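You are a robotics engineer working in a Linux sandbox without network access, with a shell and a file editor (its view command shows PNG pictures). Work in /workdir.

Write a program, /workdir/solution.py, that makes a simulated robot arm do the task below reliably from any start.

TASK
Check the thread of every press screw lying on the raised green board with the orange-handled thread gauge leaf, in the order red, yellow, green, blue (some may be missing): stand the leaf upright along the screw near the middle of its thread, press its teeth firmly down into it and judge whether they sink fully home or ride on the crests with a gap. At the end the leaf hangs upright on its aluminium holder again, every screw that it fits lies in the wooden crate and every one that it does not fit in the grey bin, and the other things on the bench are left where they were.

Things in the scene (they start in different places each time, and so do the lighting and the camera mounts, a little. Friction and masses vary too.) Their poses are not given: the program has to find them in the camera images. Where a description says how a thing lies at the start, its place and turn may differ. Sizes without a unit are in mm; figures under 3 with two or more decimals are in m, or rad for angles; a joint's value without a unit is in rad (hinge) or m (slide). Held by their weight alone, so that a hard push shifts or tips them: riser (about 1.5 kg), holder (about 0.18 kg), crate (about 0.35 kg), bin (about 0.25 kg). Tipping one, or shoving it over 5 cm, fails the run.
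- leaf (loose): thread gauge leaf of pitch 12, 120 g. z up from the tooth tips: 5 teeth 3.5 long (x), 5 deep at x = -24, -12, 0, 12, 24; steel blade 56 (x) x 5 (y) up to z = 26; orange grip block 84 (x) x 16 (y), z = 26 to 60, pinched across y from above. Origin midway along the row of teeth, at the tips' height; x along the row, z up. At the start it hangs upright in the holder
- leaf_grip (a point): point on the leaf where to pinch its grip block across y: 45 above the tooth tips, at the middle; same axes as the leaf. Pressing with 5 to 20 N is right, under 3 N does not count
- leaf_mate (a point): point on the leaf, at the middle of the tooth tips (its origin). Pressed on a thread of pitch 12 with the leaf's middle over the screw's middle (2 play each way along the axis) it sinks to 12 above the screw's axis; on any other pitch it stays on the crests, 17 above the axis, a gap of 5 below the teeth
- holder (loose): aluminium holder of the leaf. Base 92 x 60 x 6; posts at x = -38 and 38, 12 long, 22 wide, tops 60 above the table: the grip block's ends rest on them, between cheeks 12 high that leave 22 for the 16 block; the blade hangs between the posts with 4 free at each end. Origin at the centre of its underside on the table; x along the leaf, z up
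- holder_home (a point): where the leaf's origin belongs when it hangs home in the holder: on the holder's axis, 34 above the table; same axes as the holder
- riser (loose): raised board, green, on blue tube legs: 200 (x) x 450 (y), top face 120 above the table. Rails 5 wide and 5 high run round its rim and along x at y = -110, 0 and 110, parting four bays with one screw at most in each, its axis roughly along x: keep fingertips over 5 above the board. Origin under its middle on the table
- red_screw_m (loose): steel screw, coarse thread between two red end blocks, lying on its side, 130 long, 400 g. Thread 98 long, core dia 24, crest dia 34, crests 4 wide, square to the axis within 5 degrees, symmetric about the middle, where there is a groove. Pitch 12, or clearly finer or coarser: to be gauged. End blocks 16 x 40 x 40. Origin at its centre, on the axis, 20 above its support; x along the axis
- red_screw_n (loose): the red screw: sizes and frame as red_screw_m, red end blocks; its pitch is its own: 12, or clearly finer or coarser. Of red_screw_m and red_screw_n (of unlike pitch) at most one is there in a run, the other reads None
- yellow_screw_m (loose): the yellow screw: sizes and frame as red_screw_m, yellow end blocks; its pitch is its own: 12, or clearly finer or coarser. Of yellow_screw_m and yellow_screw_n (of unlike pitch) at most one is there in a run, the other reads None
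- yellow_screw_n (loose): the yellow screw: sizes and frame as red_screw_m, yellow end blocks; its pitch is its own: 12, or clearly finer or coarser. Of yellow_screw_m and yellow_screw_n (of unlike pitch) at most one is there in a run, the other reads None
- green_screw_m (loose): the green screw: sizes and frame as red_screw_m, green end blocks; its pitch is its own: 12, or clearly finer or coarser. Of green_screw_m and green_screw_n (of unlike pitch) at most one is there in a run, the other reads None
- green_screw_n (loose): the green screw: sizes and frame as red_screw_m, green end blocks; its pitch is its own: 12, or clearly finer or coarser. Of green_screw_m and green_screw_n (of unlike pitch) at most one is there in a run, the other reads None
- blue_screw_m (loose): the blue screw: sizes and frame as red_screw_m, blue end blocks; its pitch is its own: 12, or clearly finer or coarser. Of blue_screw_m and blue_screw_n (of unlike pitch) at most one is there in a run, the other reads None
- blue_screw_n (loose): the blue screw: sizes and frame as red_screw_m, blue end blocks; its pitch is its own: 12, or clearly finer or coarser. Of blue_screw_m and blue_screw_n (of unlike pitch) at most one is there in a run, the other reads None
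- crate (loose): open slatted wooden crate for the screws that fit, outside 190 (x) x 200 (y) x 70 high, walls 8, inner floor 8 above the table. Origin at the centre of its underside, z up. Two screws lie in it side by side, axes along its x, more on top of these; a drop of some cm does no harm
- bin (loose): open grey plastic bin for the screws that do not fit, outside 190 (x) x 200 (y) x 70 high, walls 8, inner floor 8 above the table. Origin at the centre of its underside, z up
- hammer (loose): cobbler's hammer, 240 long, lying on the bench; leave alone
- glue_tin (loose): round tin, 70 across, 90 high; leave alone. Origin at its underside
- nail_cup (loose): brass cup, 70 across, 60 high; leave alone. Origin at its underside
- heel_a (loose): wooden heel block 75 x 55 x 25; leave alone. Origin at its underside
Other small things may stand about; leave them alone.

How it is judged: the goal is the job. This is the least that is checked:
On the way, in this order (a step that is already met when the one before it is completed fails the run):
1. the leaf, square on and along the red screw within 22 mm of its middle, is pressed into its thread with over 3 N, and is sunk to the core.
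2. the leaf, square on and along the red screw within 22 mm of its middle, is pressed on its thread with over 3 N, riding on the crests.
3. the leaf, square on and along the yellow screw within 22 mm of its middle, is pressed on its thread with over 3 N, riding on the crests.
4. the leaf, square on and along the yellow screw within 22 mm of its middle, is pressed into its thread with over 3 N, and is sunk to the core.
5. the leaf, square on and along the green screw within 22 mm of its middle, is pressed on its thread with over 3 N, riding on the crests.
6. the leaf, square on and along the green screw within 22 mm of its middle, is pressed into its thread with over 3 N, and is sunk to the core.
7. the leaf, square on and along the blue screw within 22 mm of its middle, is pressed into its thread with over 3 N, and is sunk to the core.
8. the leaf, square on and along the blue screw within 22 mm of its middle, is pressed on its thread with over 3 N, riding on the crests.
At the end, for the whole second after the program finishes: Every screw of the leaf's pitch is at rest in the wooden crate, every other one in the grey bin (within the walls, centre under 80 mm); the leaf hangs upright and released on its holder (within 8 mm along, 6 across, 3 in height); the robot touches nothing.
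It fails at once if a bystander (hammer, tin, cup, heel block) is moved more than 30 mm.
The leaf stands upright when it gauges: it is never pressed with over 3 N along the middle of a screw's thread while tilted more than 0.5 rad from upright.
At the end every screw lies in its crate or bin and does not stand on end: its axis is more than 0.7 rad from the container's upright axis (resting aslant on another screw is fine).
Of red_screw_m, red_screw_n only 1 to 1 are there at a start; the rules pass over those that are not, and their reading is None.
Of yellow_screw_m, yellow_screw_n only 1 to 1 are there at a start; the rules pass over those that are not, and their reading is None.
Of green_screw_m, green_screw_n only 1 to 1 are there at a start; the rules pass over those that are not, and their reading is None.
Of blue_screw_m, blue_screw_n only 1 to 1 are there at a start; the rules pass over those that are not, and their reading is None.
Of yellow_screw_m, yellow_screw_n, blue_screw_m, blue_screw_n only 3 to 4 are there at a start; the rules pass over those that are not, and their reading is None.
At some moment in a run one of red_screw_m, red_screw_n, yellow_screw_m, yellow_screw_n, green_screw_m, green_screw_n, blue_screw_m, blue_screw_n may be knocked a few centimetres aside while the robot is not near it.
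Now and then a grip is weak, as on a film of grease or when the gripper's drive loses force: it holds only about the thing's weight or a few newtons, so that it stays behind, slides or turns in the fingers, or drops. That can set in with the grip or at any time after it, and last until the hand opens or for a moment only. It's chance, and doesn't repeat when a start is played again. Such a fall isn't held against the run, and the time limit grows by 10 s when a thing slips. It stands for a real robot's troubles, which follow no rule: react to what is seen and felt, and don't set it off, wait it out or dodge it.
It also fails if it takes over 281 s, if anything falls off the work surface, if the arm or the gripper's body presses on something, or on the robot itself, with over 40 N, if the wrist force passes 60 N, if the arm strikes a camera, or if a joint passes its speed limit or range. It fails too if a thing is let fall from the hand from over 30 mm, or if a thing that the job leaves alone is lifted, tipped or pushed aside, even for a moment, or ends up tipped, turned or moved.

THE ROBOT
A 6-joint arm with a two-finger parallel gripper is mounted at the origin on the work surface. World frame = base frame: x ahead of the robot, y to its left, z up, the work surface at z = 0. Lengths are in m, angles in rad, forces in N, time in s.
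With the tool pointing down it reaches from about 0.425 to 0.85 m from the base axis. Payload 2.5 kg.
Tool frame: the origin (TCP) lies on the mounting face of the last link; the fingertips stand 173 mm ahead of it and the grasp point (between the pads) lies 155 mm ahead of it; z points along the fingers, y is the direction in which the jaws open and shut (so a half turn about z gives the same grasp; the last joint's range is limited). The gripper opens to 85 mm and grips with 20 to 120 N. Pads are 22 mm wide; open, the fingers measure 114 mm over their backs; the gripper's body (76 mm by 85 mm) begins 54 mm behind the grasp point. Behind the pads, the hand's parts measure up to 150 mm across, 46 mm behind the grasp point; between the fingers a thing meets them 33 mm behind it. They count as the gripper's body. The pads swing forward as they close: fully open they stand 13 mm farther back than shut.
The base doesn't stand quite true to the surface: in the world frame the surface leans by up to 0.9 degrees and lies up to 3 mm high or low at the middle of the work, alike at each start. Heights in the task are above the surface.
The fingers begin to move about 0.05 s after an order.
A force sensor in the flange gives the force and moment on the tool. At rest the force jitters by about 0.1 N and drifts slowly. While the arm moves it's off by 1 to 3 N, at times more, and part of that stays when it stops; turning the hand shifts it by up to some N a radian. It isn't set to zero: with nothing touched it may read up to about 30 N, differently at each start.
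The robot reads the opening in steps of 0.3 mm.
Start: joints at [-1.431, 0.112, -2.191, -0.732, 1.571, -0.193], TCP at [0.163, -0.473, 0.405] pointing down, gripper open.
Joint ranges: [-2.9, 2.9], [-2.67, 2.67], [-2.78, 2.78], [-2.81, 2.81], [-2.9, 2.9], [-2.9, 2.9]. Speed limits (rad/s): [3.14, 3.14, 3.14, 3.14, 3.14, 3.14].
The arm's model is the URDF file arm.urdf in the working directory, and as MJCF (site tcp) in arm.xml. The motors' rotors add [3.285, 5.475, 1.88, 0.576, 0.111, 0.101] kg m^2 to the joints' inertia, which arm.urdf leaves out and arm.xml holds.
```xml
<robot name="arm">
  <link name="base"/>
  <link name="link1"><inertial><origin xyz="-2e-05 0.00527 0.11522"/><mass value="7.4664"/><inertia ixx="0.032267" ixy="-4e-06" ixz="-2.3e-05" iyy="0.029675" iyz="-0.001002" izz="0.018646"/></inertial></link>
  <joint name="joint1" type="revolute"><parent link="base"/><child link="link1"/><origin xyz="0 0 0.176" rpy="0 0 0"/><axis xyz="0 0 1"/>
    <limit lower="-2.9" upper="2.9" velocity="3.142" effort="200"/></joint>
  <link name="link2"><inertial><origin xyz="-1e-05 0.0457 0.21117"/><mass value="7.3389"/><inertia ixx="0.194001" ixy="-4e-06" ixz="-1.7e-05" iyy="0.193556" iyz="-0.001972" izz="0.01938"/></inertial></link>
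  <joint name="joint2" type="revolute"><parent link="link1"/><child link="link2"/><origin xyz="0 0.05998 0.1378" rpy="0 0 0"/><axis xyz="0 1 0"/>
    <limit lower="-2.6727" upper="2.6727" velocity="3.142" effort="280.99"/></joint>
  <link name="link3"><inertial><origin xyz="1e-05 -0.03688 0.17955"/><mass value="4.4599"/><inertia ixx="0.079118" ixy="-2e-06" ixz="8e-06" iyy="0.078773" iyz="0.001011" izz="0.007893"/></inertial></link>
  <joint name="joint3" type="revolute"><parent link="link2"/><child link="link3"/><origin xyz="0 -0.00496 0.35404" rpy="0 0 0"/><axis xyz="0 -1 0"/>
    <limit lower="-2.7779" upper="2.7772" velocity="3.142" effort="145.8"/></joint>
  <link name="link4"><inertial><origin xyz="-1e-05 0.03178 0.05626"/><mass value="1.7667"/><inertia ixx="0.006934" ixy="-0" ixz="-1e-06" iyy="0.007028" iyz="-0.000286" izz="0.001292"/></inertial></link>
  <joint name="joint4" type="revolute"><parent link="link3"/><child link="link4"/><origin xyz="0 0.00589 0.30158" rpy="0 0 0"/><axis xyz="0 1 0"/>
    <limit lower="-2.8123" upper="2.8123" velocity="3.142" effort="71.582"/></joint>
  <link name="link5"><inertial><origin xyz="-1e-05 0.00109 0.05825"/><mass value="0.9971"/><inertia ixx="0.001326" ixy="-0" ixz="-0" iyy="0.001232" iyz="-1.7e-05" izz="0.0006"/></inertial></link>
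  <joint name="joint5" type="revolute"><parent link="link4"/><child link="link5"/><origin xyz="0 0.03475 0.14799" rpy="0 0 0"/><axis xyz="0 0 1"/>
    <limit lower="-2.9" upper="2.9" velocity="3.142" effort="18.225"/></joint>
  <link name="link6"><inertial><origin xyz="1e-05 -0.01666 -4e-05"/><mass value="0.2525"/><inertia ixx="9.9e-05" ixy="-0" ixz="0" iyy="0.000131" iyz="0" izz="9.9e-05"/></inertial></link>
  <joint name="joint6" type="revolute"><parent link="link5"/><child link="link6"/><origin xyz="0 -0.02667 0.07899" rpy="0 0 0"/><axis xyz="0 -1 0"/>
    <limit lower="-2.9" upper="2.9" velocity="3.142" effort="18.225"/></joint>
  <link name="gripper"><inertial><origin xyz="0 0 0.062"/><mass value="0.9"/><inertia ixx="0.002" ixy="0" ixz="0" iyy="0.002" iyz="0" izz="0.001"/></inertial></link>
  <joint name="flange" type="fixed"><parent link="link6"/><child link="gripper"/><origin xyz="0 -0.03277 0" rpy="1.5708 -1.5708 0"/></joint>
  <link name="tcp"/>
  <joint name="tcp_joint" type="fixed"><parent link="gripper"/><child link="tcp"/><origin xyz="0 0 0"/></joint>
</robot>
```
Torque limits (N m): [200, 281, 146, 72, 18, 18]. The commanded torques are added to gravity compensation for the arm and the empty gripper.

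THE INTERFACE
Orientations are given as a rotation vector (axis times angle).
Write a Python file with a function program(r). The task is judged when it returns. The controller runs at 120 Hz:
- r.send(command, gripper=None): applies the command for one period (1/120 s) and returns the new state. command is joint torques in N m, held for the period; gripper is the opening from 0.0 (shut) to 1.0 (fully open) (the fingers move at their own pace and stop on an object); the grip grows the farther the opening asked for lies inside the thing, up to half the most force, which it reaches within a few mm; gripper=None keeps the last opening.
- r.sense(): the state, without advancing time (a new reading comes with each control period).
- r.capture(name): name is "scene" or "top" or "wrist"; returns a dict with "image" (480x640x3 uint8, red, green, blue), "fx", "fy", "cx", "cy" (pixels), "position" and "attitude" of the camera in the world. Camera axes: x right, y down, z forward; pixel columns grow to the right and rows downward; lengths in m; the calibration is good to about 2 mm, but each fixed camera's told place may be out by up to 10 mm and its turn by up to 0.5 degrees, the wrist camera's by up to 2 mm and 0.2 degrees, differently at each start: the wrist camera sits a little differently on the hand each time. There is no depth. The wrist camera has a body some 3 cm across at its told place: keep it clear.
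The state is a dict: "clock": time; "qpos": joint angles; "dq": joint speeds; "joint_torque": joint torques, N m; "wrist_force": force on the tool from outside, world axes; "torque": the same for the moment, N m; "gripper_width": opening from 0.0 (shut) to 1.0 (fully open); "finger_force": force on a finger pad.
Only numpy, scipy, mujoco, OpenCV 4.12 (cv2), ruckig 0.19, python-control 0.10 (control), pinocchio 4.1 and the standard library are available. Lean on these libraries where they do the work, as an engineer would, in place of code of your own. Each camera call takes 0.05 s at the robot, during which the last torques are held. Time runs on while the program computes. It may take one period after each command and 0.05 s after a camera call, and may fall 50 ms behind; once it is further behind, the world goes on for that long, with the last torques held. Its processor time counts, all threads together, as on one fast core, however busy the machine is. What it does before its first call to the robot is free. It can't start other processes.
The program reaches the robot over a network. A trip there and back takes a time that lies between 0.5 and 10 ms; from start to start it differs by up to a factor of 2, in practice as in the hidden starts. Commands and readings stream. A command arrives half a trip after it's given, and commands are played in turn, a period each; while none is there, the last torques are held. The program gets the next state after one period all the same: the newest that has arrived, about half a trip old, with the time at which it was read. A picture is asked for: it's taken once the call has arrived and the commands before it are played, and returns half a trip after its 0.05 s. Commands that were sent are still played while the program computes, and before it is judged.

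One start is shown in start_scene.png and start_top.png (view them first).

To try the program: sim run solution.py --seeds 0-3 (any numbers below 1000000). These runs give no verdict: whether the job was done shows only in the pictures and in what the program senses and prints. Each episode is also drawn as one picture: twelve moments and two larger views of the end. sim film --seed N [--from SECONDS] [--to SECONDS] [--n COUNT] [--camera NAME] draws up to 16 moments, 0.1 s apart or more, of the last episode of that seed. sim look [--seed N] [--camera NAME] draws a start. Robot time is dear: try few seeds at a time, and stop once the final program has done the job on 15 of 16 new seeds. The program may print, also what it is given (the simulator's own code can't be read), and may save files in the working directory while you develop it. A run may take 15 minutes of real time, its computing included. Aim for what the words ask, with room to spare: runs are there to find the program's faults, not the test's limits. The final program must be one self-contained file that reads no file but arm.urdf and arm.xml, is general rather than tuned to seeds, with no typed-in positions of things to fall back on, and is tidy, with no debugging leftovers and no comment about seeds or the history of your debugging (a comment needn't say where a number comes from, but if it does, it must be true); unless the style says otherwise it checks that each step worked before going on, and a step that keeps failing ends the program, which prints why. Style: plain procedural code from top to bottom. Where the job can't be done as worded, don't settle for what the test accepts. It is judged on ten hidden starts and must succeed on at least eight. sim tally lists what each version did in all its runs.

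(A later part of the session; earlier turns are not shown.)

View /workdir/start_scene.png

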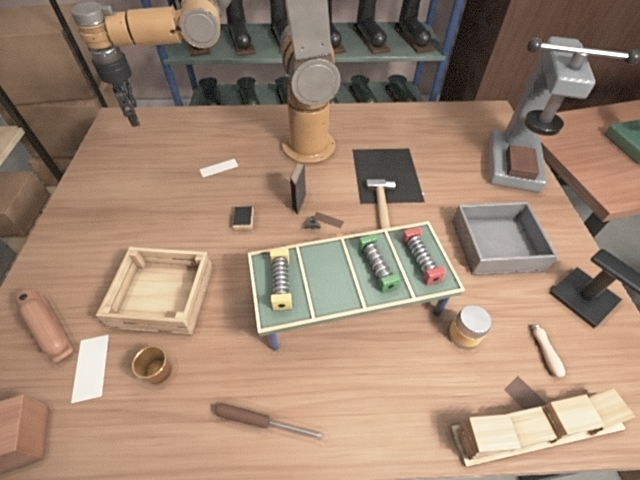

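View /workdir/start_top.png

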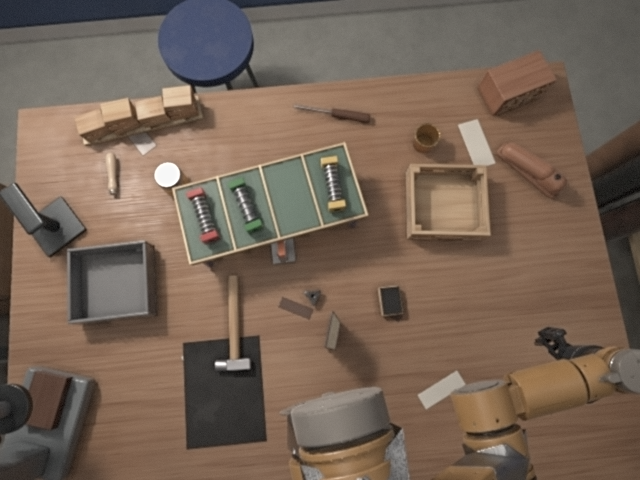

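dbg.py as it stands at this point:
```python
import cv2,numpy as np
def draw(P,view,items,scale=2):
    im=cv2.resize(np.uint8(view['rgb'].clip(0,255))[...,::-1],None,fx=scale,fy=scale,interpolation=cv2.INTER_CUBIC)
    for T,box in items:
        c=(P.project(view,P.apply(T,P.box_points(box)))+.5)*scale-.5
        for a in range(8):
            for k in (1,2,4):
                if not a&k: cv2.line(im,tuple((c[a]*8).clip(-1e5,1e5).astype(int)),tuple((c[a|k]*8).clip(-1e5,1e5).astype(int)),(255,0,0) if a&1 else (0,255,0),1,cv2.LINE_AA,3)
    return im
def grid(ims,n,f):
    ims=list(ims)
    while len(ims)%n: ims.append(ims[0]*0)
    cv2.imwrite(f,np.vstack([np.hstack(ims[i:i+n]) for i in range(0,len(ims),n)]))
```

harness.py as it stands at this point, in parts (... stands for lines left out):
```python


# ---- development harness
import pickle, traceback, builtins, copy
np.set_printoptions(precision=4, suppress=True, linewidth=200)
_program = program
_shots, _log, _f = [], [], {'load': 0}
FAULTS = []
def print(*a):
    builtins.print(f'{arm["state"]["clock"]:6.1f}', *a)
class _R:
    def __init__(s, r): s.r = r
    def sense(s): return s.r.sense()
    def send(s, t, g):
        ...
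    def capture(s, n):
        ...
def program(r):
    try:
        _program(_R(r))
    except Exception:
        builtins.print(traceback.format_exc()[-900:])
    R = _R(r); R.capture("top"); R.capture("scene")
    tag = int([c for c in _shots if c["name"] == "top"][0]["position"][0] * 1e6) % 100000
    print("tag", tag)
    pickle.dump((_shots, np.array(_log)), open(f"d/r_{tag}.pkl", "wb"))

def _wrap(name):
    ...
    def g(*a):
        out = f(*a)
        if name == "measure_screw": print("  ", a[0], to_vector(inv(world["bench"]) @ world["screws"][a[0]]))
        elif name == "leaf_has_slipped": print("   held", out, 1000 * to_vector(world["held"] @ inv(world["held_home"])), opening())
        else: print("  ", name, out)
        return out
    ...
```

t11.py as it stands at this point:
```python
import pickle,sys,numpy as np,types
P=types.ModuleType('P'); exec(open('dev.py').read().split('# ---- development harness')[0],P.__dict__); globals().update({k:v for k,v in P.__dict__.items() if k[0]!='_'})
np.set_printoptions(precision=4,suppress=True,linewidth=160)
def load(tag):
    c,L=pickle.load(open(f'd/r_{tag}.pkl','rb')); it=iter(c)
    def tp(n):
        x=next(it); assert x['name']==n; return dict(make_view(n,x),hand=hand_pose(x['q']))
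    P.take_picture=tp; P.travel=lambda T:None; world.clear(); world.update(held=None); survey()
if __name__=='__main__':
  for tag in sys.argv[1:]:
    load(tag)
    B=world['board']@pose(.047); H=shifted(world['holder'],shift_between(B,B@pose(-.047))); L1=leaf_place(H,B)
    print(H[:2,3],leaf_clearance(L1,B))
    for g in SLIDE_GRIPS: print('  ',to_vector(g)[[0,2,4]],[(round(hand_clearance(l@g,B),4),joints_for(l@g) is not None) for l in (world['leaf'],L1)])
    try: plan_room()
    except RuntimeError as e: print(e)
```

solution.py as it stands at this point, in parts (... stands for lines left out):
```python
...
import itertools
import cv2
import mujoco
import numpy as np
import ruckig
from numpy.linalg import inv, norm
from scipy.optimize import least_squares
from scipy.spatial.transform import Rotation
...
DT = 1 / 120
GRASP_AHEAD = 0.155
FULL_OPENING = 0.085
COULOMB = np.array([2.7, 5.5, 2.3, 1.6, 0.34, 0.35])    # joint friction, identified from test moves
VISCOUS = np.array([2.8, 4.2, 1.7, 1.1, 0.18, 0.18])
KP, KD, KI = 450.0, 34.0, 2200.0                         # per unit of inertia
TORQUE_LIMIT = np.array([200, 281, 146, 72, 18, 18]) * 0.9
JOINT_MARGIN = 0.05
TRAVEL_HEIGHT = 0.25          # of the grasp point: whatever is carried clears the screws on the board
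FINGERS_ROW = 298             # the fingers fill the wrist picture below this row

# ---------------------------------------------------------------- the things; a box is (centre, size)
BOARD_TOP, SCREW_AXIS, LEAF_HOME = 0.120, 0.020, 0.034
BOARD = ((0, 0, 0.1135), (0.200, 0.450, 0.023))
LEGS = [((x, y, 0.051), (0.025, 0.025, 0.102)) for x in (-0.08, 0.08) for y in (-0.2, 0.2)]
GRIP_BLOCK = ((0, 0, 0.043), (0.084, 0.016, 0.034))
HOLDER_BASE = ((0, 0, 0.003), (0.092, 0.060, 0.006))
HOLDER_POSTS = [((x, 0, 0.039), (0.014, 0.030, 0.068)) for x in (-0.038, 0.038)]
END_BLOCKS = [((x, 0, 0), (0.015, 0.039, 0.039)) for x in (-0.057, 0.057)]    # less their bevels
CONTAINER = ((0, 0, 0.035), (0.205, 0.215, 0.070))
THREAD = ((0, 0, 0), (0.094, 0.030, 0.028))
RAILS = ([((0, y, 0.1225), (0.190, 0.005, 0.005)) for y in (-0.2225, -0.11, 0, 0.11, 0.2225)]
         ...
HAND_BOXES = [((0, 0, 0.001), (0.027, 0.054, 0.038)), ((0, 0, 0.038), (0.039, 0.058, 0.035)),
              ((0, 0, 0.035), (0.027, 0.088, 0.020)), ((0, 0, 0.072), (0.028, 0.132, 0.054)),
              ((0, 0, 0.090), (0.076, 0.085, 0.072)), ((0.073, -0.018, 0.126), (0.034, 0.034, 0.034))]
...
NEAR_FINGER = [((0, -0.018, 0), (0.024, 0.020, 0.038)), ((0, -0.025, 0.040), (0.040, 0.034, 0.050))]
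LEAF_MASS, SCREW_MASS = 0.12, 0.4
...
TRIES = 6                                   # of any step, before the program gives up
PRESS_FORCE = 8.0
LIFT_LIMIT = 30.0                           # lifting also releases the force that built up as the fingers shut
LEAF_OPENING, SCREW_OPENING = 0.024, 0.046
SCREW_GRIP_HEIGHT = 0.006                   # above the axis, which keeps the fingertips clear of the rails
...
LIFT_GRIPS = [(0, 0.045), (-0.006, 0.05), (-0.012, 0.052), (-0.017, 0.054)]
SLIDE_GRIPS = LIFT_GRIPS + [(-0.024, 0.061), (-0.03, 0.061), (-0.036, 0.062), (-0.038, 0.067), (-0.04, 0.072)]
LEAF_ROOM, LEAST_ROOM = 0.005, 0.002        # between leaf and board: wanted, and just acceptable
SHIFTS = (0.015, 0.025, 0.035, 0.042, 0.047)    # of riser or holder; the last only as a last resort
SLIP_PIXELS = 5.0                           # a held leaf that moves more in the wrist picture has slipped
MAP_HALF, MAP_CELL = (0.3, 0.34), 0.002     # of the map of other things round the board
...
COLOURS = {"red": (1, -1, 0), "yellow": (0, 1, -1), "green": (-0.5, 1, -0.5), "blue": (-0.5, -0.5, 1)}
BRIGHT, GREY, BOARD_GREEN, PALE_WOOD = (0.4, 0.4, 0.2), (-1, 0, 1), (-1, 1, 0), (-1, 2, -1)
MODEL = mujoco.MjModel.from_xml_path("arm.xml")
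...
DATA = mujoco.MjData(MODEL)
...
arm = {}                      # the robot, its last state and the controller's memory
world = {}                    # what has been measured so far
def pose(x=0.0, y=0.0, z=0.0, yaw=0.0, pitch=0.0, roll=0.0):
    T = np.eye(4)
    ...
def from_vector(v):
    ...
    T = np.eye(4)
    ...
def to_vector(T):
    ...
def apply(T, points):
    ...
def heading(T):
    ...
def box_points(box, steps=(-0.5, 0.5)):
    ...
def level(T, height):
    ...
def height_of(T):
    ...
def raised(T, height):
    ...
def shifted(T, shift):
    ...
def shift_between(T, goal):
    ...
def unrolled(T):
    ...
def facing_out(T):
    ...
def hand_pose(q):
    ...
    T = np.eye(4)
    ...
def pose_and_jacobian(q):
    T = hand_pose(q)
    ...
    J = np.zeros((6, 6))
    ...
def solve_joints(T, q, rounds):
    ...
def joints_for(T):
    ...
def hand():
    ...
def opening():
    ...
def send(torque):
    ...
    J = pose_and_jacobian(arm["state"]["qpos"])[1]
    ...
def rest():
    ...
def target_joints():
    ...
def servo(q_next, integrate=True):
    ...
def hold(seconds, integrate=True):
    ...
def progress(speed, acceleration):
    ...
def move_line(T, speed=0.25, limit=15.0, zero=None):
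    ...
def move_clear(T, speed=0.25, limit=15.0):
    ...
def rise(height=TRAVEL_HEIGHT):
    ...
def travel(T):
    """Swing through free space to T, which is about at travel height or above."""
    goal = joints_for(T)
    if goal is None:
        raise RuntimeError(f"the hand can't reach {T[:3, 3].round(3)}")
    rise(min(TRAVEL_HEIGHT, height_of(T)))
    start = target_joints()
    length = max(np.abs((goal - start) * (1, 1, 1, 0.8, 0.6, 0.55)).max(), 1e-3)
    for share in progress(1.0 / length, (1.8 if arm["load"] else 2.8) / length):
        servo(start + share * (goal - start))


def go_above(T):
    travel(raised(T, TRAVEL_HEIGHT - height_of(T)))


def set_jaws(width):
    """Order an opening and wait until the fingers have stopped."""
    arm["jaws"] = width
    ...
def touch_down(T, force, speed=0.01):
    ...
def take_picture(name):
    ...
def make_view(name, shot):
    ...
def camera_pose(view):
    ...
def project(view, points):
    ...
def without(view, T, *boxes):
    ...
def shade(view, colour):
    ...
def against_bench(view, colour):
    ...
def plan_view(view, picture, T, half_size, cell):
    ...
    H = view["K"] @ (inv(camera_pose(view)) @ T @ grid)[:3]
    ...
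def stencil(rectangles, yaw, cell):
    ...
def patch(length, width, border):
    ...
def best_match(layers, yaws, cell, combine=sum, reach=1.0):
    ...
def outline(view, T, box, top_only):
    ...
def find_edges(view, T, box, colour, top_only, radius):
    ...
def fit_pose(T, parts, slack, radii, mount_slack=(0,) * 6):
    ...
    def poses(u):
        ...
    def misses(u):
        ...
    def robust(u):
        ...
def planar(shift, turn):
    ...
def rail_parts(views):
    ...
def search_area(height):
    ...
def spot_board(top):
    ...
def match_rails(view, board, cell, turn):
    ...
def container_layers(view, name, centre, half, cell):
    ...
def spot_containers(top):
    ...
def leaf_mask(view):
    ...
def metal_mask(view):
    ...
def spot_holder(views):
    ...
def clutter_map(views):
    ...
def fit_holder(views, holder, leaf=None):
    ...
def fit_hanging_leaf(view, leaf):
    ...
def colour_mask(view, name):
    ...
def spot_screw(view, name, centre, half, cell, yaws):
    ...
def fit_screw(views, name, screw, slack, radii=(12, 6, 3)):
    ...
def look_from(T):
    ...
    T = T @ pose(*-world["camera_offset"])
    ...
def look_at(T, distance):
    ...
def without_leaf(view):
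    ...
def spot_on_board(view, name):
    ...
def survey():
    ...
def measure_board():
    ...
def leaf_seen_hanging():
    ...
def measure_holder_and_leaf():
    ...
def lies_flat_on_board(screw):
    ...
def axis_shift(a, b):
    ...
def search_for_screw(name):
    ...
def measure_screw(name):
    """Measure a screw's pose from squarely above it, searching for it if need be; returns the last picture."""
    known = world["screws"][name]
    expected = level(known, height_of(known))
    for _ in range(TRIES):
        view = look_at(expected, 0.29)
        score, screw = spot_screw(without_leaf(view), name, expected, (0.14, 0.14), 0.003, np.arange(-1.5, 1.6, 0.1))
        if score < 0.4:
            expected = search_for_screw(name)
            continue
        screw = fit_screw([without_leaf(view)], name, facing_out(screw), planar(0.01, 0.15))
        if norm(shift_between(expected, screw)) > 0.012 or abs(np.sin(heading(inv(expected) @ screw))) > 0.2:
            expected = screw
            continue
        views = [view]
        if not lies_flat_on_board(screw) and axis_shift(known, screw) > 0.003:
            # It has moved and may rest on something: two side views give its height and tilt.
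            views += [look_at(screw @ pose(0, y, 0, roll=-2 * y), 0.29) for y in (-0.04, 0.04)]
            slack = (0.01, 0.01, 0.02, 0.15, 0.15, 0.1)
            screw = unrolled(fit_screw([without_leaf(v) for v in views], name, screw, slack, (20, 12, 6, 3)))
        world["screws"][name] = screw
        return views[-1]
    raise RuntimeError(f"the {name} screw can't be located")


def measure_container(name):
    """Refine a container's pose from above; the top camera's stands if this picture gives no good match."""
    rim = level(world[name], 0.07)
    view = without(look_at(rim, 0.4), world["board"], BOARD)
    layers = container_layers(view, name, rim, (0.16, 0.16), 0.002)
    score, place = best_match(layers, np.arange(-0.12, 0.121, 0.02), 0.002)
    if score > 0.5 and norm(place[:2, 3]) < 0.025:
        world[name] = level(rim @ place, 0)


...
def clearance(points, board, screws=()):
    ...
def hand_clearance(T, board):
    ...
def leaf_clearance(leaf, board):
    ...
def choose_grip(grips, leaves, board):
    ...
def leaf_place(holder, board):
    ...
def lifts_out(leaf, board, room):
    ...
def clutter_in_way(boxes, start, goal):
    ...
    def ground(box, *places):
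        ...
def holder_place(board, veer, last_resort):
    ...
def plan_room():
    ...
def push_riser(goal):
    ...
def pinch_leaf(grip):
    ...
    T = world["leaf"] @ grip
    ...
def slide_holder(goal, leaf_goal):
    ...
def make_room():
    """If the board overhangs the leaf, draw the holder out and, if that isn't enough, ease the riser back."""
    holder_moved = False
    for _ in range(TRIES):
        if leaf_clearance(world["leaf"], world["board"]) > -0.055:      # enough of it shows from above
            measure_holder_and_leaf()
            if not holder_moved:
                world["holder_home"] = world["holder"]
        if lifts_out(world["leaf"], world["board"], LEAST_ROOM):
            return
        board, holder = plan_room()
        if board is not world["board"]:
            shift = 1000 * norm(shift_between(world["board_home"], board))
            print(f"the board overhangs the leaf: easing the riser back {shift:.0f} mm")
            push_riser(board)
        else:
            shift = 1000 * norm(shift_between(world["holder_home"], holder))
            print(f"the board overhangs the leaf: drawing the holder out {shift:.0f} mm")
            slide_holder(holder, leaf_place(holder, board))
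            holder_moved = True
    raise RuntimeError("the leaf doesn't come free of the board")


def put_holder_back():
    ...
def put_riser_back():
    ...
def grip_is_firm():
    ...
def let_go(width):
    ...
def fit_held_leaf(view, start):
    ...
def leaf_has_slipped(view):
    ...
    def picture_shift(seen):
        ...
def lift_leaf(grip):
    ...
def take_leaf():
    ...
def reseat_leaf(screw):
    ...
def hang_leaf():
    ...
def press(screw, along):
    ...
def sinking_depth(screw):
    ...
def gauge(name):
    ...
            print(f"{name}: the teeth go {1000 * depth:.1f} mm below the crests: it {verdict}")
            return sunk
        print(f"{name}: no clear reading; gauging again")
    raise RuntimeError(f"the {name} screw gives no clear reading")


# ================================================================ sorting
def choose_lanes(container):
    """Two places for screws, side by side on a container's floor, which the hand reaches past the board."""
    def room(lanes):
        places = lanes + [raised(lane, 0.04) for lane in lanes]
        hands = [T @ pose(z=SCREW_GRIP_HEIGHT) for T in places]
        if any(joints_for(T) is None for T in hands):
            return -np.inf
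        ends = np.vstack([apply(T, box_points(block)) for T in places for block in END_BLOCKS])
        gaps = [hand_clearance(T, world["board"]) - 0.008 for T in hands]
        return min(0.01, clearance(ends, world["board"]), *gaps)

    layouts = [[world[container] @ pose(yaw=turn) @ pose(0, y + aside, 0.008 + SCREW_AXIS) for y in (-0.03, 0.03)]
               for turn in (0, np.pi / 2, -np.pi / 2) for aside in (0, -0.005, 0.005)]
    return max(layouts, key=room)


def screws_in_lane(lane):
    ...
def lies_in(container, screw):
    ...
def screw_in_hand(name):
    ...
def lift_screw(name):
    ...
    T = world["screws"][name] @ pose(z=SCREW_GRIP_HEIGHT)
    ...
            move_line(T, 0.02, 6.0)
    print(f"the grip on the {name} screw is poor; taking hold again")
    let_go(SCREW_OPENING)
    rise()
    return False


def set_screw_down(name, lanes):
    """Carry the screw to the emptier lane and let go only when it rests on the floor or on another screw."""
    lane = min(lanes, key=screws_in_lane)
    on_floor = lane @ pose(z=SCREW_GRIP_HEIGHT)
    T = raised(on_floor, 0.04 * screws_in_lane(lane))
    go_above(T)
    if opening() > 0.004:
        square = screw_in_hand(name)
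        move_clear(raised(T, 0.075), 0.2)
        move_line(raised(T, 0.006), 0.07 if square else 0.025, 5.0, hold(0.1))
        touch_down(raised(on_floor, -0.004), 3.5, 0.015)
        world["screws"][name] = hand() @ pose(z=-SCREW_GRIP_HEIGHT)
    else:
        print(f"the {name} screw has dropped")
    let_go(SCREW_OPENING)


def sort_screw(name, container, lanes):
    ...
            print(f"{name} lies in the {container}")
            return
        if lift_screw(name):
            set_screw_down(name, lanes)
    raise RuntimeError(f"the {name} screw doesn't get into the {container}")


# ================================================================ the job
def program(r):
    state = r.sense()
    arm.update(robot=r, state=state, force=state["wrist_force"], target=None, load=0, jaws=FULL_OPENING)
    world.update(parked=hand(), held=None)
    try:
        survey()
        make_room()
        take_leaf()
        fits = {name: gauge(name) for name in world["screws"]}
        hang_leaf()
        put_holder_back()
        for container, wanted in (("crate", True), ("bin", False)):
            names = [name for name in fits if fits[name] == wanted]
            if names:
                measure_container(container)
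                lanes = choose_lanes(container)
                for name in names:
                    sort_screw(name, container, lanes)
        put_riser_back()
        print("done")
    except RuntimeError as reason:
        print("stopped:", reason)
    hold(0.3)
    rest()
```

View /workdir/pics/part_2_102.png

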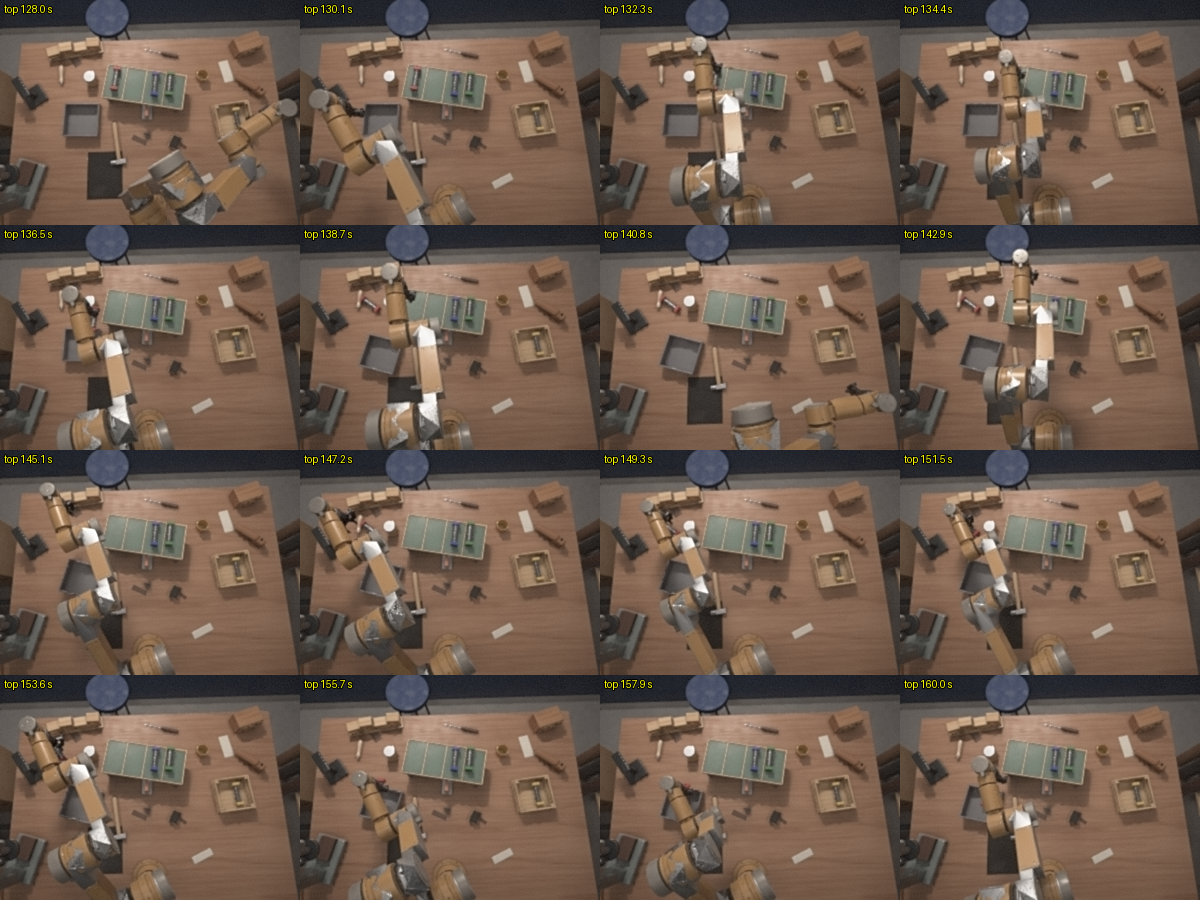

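```bash
cd /workdir && python3 - <<'E'
def rep(s,old,new):
    assert s.count(old)==1,(s.count(old),old)
    return s.replace(old,new)
s=open('solution.py').read()
s=rep(s,'''TRAVEL_HEIGHT = 0.25          # of the grasp point: whatever is carried clears the screws on the board
''','''TRAVEL_HEIGHT = 0.25          # of the grasp point: a held leaf clears the screws on the board
CARRY_HEIGHT = 0.21           # the same for a held screw, which does less harm the lower it drops from
''')
s=rep(s,'''    for share in progress(1.0 / length, (1.8 if arm["load"] else 2.8) / length):
''','''    speed, acceleration = (0.6, 1.0) if arm["load"] else (1.0, 2.8)
    for share in progress(speed / length, acceleration / length):
''')
s=rep(s,'''def go_above(T):
    travel(raised(T, TRAVEL_HEIGHT - height_of(T)))''','''def go_above(T, height=TRAVEL_HEIGHT):
    travel(raised(T, height - height_of(T)))''')
s=rep(s,'''    """Refine a container's pose from above; the top camera's stands if this picture gives no good match."""
    rim = level(world[name], 0.07)
    view = without(look_at(rim, 0.4), world["board"], BOARD)
    layers = container_layers(view, name, rim, (0.16, 0.16), 0.002)
    score, place = best_match(layers, np.arange(-0.12, 0.121, 0.02), 0.002)
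    if score > 0.5 and norm(place[:2, 3]) < 0.025:
        world[name] = level(rim @ place, 0)
''','''    """Measure a container's pose from above; a dropped screw may have shoved it."""
    rim = level(world[name], 0.07)
    view = without(look_at(rim, 0.4), world["board"], BOARD)
    layers = container_layers(view, name, rim, (0.2, 0.2), 0.003)
    score, place = best_match(layers, np.arange(-0.39, 0.4, 0.03), 0.003, reach=0.07)
    if score < 0.5:
        raise RuntimeError(f"the {name} isn't where it should be")
    world[name] = level(rim @ place, 0)
''')
i=s.index('def set_screw_down'); j=s.index('# ================================================================ the job')
s=s[:i]+'''def set_screw_down(name, container):
    """Carry the screw to the emptier lane and let go only when it rests on the floor or on another screw."""
    for _ in range(TRIES):
        lane = min(world["lanes"], key=screws_in_lane)
        on_floor = lane @ pose(z=SCREW_GRIP_HEIGHT)
        T = raised(on_floor, 0.04 * screws_in_lane(lane))
        go_above(T, CARRY_HEIGHT)
        if opening() < 0.004:
            print(f"the {name} screw has dropped")
            let_go(SCREW_OPENING)
            prepare_container(container)
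            return
        square = screw_in_hand(name)
        move_clear(raised(T, 0.075), 0.2)
        move_line(raised(T, 0.006), 0.07 if square else 0.025, 5.0, hold(0.1))
        touch_down(raised(on_floor, -0.004), 3.5, 0.015)
        screw = hand() @ pose(z=-SCREW_GRIP_HEIGHT)
        if height_of(screw) < 0.08 or not square:
            world["screws"][name] = screw
            let_go(SCREW_OPENING)
            return
        print(f"the {name} screw comes down too high in the {container}; looking again")
        prepare_container(container)
        world["lanes"].reverse()
    raise RuntimeError(f"the {name} screw finds no place in the {container}")


def sort_screw(name, container):
    for _ in range(TRIES):
        measure_screw(name)
        if lies_in(container, world["screws"][name]):
            print(f"{name} lies in the {container}")
            return
        if lift_screw(name):
            set_screw_down(name, container)
    raise RuntimeError(f"the {name} screw doesn't get into the {container}")


'''+s[j:]
s=rep(s,'''                measure_container(container)
                lanes = choose_lanes(container)
                for name in names:
                    sort_screw(name, container, lanes)
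''','''                prepare_container(container)
            for name in names:
                sort_screw(name, container)
''')
s=rep(s,'''def choose_lanes(container):
    """Two places for screws, side by side on a container's floor, which the hand reaches past the board."""''',
'''def prepare_container(container):
    """Measure a container and choose two lanes, side by side on its floor, which the hand reaches past the board."""''')
s=rep(s,'''    layouts = [[world''','''    measure_container(container)
    layouts = [[world''')
s=rep(s,'''    return max(layouts, key=room)''','''    world["lanes"] = max(layouts, key=room)''')
s=rep(s,'''        world["lanes"].reverse()
''','''        if attempt % 2 == 0:
            world["lanes"].reverse()
''')
s=rep(s,'''    for _ in range(TRIES):
        lane = min(''','''    for attempt in range(TRIES):
        lane = min(''')
open('solution.py','w').write(s)
h=open('harness.py').read()
h=rep(h,"pickle.dump((_shots,","pickle.dump((_shots if len(_shots) < 58 else _shots[:20] + _shots[-38:],")
h=rep(h,'''        else: print("  ", name, out)''','''        elif name == "measure_container": print("  ", a[0], to_vector(world[a[0]]))
        else: print("  ", name, out)''')
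h=rep(h,'"press")','"press", "measure_container")')
open('harness.py','w').write(h)
E
mkdir -p old; mv part1.py part2.py build.py tail.py old/; cat solution.py harness.py > dev.py
cat > t22.py <<'E'
exec(open('t11.py').read().split("if __name__")[0])
import glob,time
world['bench']=np.eye(4)
worst=1
rng=np.random.default_rng(0)
for _ in range(300):
    A=pose(rng.uniform(.5,.75),rng.uniform(-.25,.25),.21,rng.uniform(-.5,.5)); B=pose(rng.uniform(.38,.62),rng.choice([-1,1])*rng.uniform(.3,.58),.21,rng.uniform(-1.6,1.6))
    a,b=joints_for(A),joints_for(B)
    if a is None or b is None: continue
    worst=min(worst,min(hand_pose(a+s*(b-a))[2,3] for s in np.linspace(0,1,11)))
print('lowest',worst)
for f in sorted(glob.glob('d/r_*.pkl')):
    try: c,L=pickle.load(open(f,'rb'))
    except Exception: continue
    out=[]
    for x in c[8:]:
        w=x['world']
        if x['name']!='wrist' or 'crate' not in w or 'held' not in w: continue
        world.update(w); v=make_view('wrist',x)
        for n in ('crate','bin'):
            rim=level(w[n],.07); d=(inv(rim)@v['told'])[:3,3]
            if norm(d[:2])<.1 and d[2]>.2:
                s,p=best_match(container_layers(without(v,w['board'],BOARD),n,rim,(.2,.2),.003),np.arange(-.39,.4,.03),.003,reach=.07)
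                out.append('%s%.2f %.2f(%.0f %.0f %.2f)'%(n[0],d[2],s,1000*p[0,3],1000*p[1,3],heading(p)))
    if out: print(f[4:-4],' '.join(out))
E
python3 t22.py
```

```text
lowest 0.20999999989781404
49674 c0.40 1.39(3 -6 0.00) c0.31 1.05(0 0 0.00) c0.25 0.81(-9 0 0.00) c0.31 0.64(0 0 0.00) c0.25 0.65(-9 0 0.00) b0.40 1.48(3 0 0.03) b0.31 0.90(-3 0 0.00) b0.25 0.27(12 0 0.00)
54199 c0.40 1.10(0 3 0.03) c0.31 0.82(0 0 0.00) c0.25 0.59(9 0 0.00) c0.31 0.65(0 0 0.00) c0.25 0.59(-6 0 0.00) b0.40 1.52(0 -3 0.03) b0.31 0.94(-3 0 0.00) b0.25 0.31(15 0 0.03) b0.31 0.91(-3 0 0.00) b0.25 0.33(39 0 0.00)
55879 b0.40 1.73(0 -3 -0.03) b0.31 0.95(-3 0 0.00) b0.25 0.50(-9 0 0.00) b0.25 0.99(0 0 0.00) b0.25 0.63(0 0 0.00) b0.31 0.90(-3 0 0.00) b0.25 0.87(-9 0 0.00) b0.25 0.89(-9 0 0.00) b0.25 1.00(-3 0 0.00) b0.31 1.09(-3 0 0.00) b0.29 1.40(0 0 0.00) b0.29 1.41(0 0 0.00) b0.29 1.43(0 0 0.00) b0.31 1.09(-3 0 0.00) b0.29 1.54(0 0 0.00) b0.29 1.49(0 0 0.00) b0.29 1.56(0 0 0.00)
61810 c0.40 1.81(3 -3 0.00) c0.31 1.19(0 0 0.00) c0.25 0.81(-9 0 0.00) c0.31 1.02(3 0 0.00) c0.25 0.74(-9 0 0.00) b0.40 1.37(0 3 0.00) b0.31 0.92(0 0 0.00) b0.25 0.44(15 0 0.03) b0.31 0.93(0 0 0.00) b0.25 0.51(15 0 0.00)
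68465 c0.40 1.65(3 0 0.00) c0.31 0.76(0 0 0.00) c0.25 0.71(9 0 0.00) c0.31 0.91(0 0 0.00) c0.25 0.77(9 0 0.00) c0.31 0.72(0 0 0.00) c0.29 1.15(0 0 0.00) b0.40 1.36(0 -6 0.00) b0.31 0.72(0 0 0.00) b0.25 0.56(12 0 0.00)
76529 c0.40 1.78(3 -3 0.00) c0.31 0.86(0 0 0.00) c0.25 0.83(9 0 0.00) c0.31 0.89(0 0 0.00) c0.25 0.84(-6 0 0.00) b0.40 1.59(0 6 0.03) b0.31 1.19(0 0 0.00) b0.25 0.38(-27 0 0.00) b0.31 1.07(0 3 0.00) b0.25 0.37(39 0 0.00)
79246 c0.40 1.87(0 3 0.00) c0.31 1.08(0 0 0.00) c0.25 0.72(9 0 0.00) b0.40 1.64(3 0 0.00) b0.31 1.14(0 0 0.03) b0.25 0.41(15 0 0.03) b0.31 0.92(0 0 0.00) b0.25 0.31(39 0 0.00) b0.31 1.27(0 0 0.03) b0.29 0.88(0 0 0.03)
81481 b0.40 1.39(3 3 0.03) b0.31 0.82(0 0 0.00) b0.25 0.37(12 0 0.00) b0.31 0.70(0 0 0.00) b0.25 0.56(-9 0 0.00) b0.31 0.90(-15 21 0.03) b0.29 1.07(-15 21 0.03) b0.31 0.91(-15 21 0.03) b0.29 1.12(-15 21 0.03)
85195 c0.40 1.81(3 0 0.00) c0.31 1.03(0 0 0.00) c0.25 0.80(-9 0 0.00) b0.40 1.72(0 0 0.03) b0.31 1.15(0 0 0.00) b0.25 0.45(-9 0 0.00) b0.31 1.09(0 0 0.00) b0.25 0.45(36 0 0.00) b0.31 1.26(0 0 0.00) b0.29 1.49(0 0 0.00)
86571 c0.40 1.79(3 0 0.00) c0.31 0.95(0 0 0.00) c0.25 0.84(12 0 0.00) c0.31 0.80(0 0 0.00) c0.25 0.75(12 0 0.00) b0.40 1.60(3 -6 0.00)
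92511 c0.40 1.12(0 3 0.00) c0.31 0.49(0 0 0.00) c0.25 0.34(9 0 0.00) c0.31 0.49(0 0 -0.03) c0.25 0.38(-6 0 0.00) b0.40 1.66(3 -3 0.00) b0.31 1.09(0 0 0.00) b0.25 0.48(-3 0 0.00) b0.31 1.05(0 0 0.00) b0.25 0.41(36 0 0.00)
```

```bash
cd /workdir && python3 - <<'E'
def rep(s,old,new):
    assert s.count(old)==1,(s.count(old),old)
    return s.replace(old,new)
s=open('solution.py').read()
s=rep(s,'''        if attempt % 2 == 0:
            world["lanes"].reverse()
''','')
s=rep(s,'''min(world["lanes"], key=screws_in_lane)''','''sorted(world["lanes"], key=screws_in_lane)[attempt % 2]''')
open('solution.py','w').write(s)
E
cat solution.py harness.py > dev.py
sed 's/^FAULTS = \[\]/FAULTS = [(0.4,1,2.0,0.4,0.04),(0.4,3,2.4,0.4,0.04)]/' dev.py > fa.py
sed 's/^FAULTS = \[\]/FAULTS = [(0.12,1,2.0,0.05,0.0163)]/' dev.py > fb.py
sed 's/^FAULTS = \[\]/FAULTS = [(0.12,1,6.8,1.0,0.0160),(0.4,1,1.8,0.05,0.033)]/' dev.py > fc.py
(sim run fa.py --seeds 102 > o102.txt &  sim run fa.py --seeds 10 > o10.txt & sim run fb.py --seeds 105 > o105.txt & sim run fc.py --seeds 106 > o106.txt; wait); cat o102.txt o10.txt o105.txt o106.txt | grep -v "held False\|  press"
```

```text
seed 102: ran (149.68 s, 2.3 s of it while the program computed)
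  peaks (forces smoothed over 0.04 s; joint_speed as a share of its limit): {'wrist_N': 14.07, 'joint_speed': 0.58}
  printed:
       9.4 screws on the board: red, yellow, green, blue
      12.1 the board overhangs the leaf: easing the riser back 15 mm
      21.1 the board overhangs the leaf: drawing the holder out 33 mm
      38.3    red [ 0.6699  0.1674  0.14    0.     -0.     -0.166 ]
      50.3    red [ 0.6699  0.1675  0.14    0.      0.     -0.166 ]
      50.3 red: the teeth go -0.0 mm below the crests: it does not fit
      51.5    yellow [ 0.6457  0.063   0.14    0.      0.     -0.2289]
      59.8    yellow [ 0.6457  0.063   0.14    0.     -0.     -0.2318]
      59.8 yellow: the teeth go 4.9 mm below the crests: it fits
      62.5    green [ 0.6302 -0.1284  0.14    0.     -0.     -0.1334]
      74.7    green [ 0.6302 -0.1284  0.14   -0.      0.     -0.1326]
      74.7 green: the teeth go -0.1 mm below the crests: it does not fit
      75.8    blue [ 0.6311 -0.0484  0.14   -0.      0.     -0.1166]
      87.9    blue [ 0.6311 -0.0484  0.14    0.      0.     -0.1174]
      87.9 blue: the teeth go 0.0 mm below the crests: it does not fit
     109.6    crate [ 0.4397 -0.4916 -0.0027  0.0028  0.0117  0.12  ]
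     111.4    yellow [ 0.6457  0.0631  0.14    0.      0.     -0.2321]
     116.4 FAULT 0.4 1 2.0 [ 0.6556 -0.0328  0.2064]
     118.1 the yellow screw has dropped
     120.2    crate [ 0.4397 -0.4916 -0.0027  0.0028  0.0117  0.12  ]
     121.9 the yellow screw isn't where it was; searching
     128.3    yellow [ 0.6519 -0.1124  0.1452 -0.     -0.0002 -0.2597]
     130.5 the grip on the yellow screw is poor; taking hold again
     132.3    yellow [ 0.6519 -0.1123  0.1452  0.      0.     -0.2581]
     134.6 the grip on the yellow screw is poor; taking hold again
     136.4    yellow [ 0.6519 -0.1124  0.1452  0.      0.     -0.2592]
     138.7 the grip on the yellow screw is poor; taking hold again
     140.6    yellow [ 0.6519 -0.1124  0.1452  0.      0.     -0.2591]
     142.8 the grip on the yellow screw is poor; taking hold again
     144.7    yellow [ 0.6519 -0.1124  0.1452  0.     -0.     -0.2592]
     147.0 the grip on the yellow screw is poor; taking hold again
     148.0 stopped: the yellow screw doesn't get into the crate
     148.3 tag 60675
seed 102 drawn, picture: /workdir/pics/film_41_102.png
1 run
seed 10: ran (121.78 s, 2.73 s of it while the program computed)
  peaks (forces smoothed over 0.04 s; joint_speed as a share of its limit): {'wrist_N': 22.08, 'joint_speed': 0.58}
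  printed:
       8.9 screws on the board: red, green, blue
       8.9 the board overhangs the leaf: easing the riser back 47 mm
      20.8 the board overhangs the leaf: drawing the holder out 45 mm
      37.8    red [ 0.5816  0.0339  0.14   -0.     -0.      0.302 ]
      46.2    red [ 0.5817  0.034   0.14   -0.      0.      0.3026]
      46.2 red: the teeth go 4.9 mm below the crests: it fits
      47.5 the green screw isn't where it was; searching
      55.0    green [ 0.5888  0.1298  0.14   -0.     -0.      0.3294]
      67.2    green [ 0.5889  0.1298  0.14   -0.     -0.      0.3287]
      67.2 green: the teeth go -0.1 mm below the crests: it does not fit
      68.8    blue [ 0.5982 -0.0732  0.14    0.     -0.      0.3217]
      77.3    blue [ 0.5983 -0.0733  0.14   -0.      0.      0.3217]
      77.3 blue: the teeth go 4.9 mm below the crests: it fits
      99.7    crate [ 0.544   0.4029 -0.0017  0.0032  0.0117  0.065 ]
     101.2    red [ 0.5816  0.034   0.14    0.     -0.      0.3012]
     106.2 FAULT 0.4 1 2.0 [0.5943 0.1212 0.2076]
     107.3 the red screw has dropped
     109.3    crate [ 0.544   0.4029 -0.0017  0.0032  0.0117  0.065 ]
     110.8 the red screw isn't where it was; searching
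     117.5    red [ 0.5922  0.2741  0.0199 -0.0001 -0.0032 -0.0653]
     120.1 stopped: the hand met something unexpected at [0.593 0.274 0.075]
     120.4 tag 86571
seed 10 drawn, picture: /workdir/pics/film_39_10.png
1 run
seed 105: ran (96.67 s, 1.86 s of it while the program computed)
  peaks (forces smoothed over 0.04 s; joint_speed as a share of its limit): {'wrist_N': 7.93, 'joint_speed': 0.58}
  printed:
       9.0 screws on the board: red, yellow, green
      11.4 the board overhangs the leaf: drawing the holder out 4 mm
      25.7 FAULT 0.12 1 2.0 [0.5061 0.0087 0.247 ]
      27.6    red [ 0.6743 -0.0906  0.14    0.      0.      0.2402]
      27.6    held True [ -0.8106  -0.     -14.4658   0.      -9.4981  -0.    ] 0.01526516393442623
      27.6 the leaf is loose or askew in the fingers; seating it again
      34.4    red [ 0.674  -0.0906  0.14   -0.      0.      0.2414]
      47.3    red [ 0.6744 -0.0905  0.14   -0.      0.      0.2408]
      47.3 red: the teeth go -0.0 mm below the crests: it does not fit
      49.1 the yellow screw isn't where it was; searching
      57.3    yellow [ 0.5702  0.2518  0.14   -0.     -0.      0.3048]
      63.6    yellow [0.5702 0.2518 0.14   0.     0.     0.306 ]
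      63.6 yellow: no clear reading; gauging again
      69.8    yellow [0.5702 0.2517 0.14   0.     0.     0.3043]
      69.8 yellow: no clear reading; gauging again
      76.1    yellow [0.5702 0.2518 0.14   0.     0.     0.306 ]
      76.1 yellow: no clear reading; gauging again
      82.4    yellow [ 0.5703  0.2518  0.14   -0.      0.      0.3049]
      82.4 yellow: no clear reading; gauging again
      88.6    yellow [0.5702 0.2519 0.14   0.     0.     0.3069]
      88.6 yellow: no clear reading; gauging again
      94.9    yellow [0.5702 0.2518 0.14   0.     0.     0.3044]
      94.9 yellow: no clear reading; gauging again
      94.9 stopped: the yellow screw gives no clear reading
      95.2 tag 55911
seed 105 drawn, picture: /workdir/pics/film_40_105.png
1 run
seed 106: ran (147.25 s, 2.27 s of it while the program computed)
  peaks (forces smoothed over 0.04 s; joint_speed as a share of its limit): {'wrist_N': 8.67, 'joint_speed': 0.58}
  printed:
       9.2 screws on the board: red, yellow, green
      11.9 the board overhangs the leaf: drawing the holder out 18 mm
      28.8    red [ 0.6614  0.2268  0.14    0.     -0.     -0.111 ]
      31.5 FAULT 0.12 1 6.8 [0.6637 0.2262 0.1986]
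      34.8    red [ 0.6614  0.2268  0.14    0.     -0.     -0.1128]
      34.8    held True [ 0.3866  0.      7.3605 -0.     33.1049  0.    ] 0.01526516393442623
      34.8 red: no clear reading; gauging again
      34.8 the leaf is loose or askew in the fingers; seating it again
      41.4    red [ 0.6614  0.2269  0.14    0.     -0.     -0.1128]
      53.8    red [ 0.6614  0.2268  0.14    0.     -0.     -0.1135]
      53.8 red: the teeth go -0.0 mm below the crests: it does not fit
      55.4    yellow [ 0.6455  0.0045  0.14    0.     -0.     -0.1536]
      67.7    yellow [ 0.6455  0.0046  0.14    0.     -0.     -0.1531]
      67.7 yellow: the teeth go 0.0 mm below the crests: it does not fit
      69.0    green [ 0.6619 -0.1052  0.14    0.     -0.     -0.1608]
      81.4    green [ 0.662  -0.1051  0.14   -0.     -0.     -0.1606]
      81.4 green: the teeth go -0.0 mm below the crests: it does not fit
     102.8    bin [ 0.5082 -0.4416 -0.0038  0.0027  0.0115 -0.0251]
     105.6    red [ 0.6866  0.2387  0.14   -0.     -0.     -0.1462]
     110.4 FAULT 0.4 1 1.8 [0.7    0.1957 0.2063]
     118.1    red [ 0.5076 -0.4723  0.0295  0.     -0.     -0.026 ]
     118.1 red lies in the bin
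     120.3    yellow [ 0.6455  0.0047  0.14    0.     -0.     -0.157 ]
     132.1    yellow [ 0.5093 -0.4121  0.0292 -0.     -0.     -0.0223]
     132.1 yellow lies in the bin
     134.0    green [ 0.662  -0.105   0.14   -0.     -0.     -0.1626]
     145.5    green [ 0.5076 -0.4724  0.0694  0.      0.     -0.0255]
     145.5 green lies in the bin
     145.5 done
     145.8 tag 56154
seed 106 drawn, picture: /workdir/pics/film_42_106.png
1 run
```

```bash
cd /workdir && sed -n '/yellow screw isn/,+12p' o105.txt; cat > t23.py <<'E'
exec(open('t11.py').read().split("if __name__")[0])
from dbg import *
ims=[]
for a in sys.argv[1:]:
    tag,t=a.split(':'); c,L=pickle.load(open(f'd/r_{tag}.pkl','rb'))
    k=min(range(len(c)),key=lambda i:abs(c[i]['t']-float(t))); x=c[k]; world.update(c[min(k+1,len(c)-1)]['world'])
    v=make_view(x['name'],x)
    im=draw(P,v,[(s,b) for s in world['screws'].values() for b in END_BLOCKS],1); cv2.putText(im,'%.1f'%x['t'],(5,25),0,.9,(255,255,255),2); ims.append(im)
grid(ims,3,'m1.png')
E
python3 t23.py 55911:49 55911:57.2 55911:63.5 60675:121.8 60675:126.5 60675:132.2 86571:115.7 86571:117.4 86571:47.4
```

View /workdir/m1.png

```text
      49.1 the yellow screw isn't where it was; searching
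      57.3    yellow [ 0.5702  0.2518  0.14   -0.     -0.      0.3048]
      57.3    held False [0. 0. 0. 0. 0. 0.] 0.01526516393442623
      61.8    press nan
      63.6    yellow [0.5702 0.2518 0.14   0.     0.     0.306 ]
      63.6    held False [0. 0. 0. 0. 0. 0.] 0.01526516393442623
      63.6 yellow: no clear reading; gauging again
      63.6    held False [0. 0. 0. 0. 0. 0.] 0.01526516393442623
      68.1    press nan
      69.8    yellow [0.5702 0.2517 0.14   0.     0.     0.3043]
      69.8    held False [0. 0. 0. 0. 0. 0.] 0.01526516393442623
      69.8 yellow: no clear reading; gauging again
      69.8    held False [0. 0. 0. 0. 0. 0.] 0.01526516393442623
```

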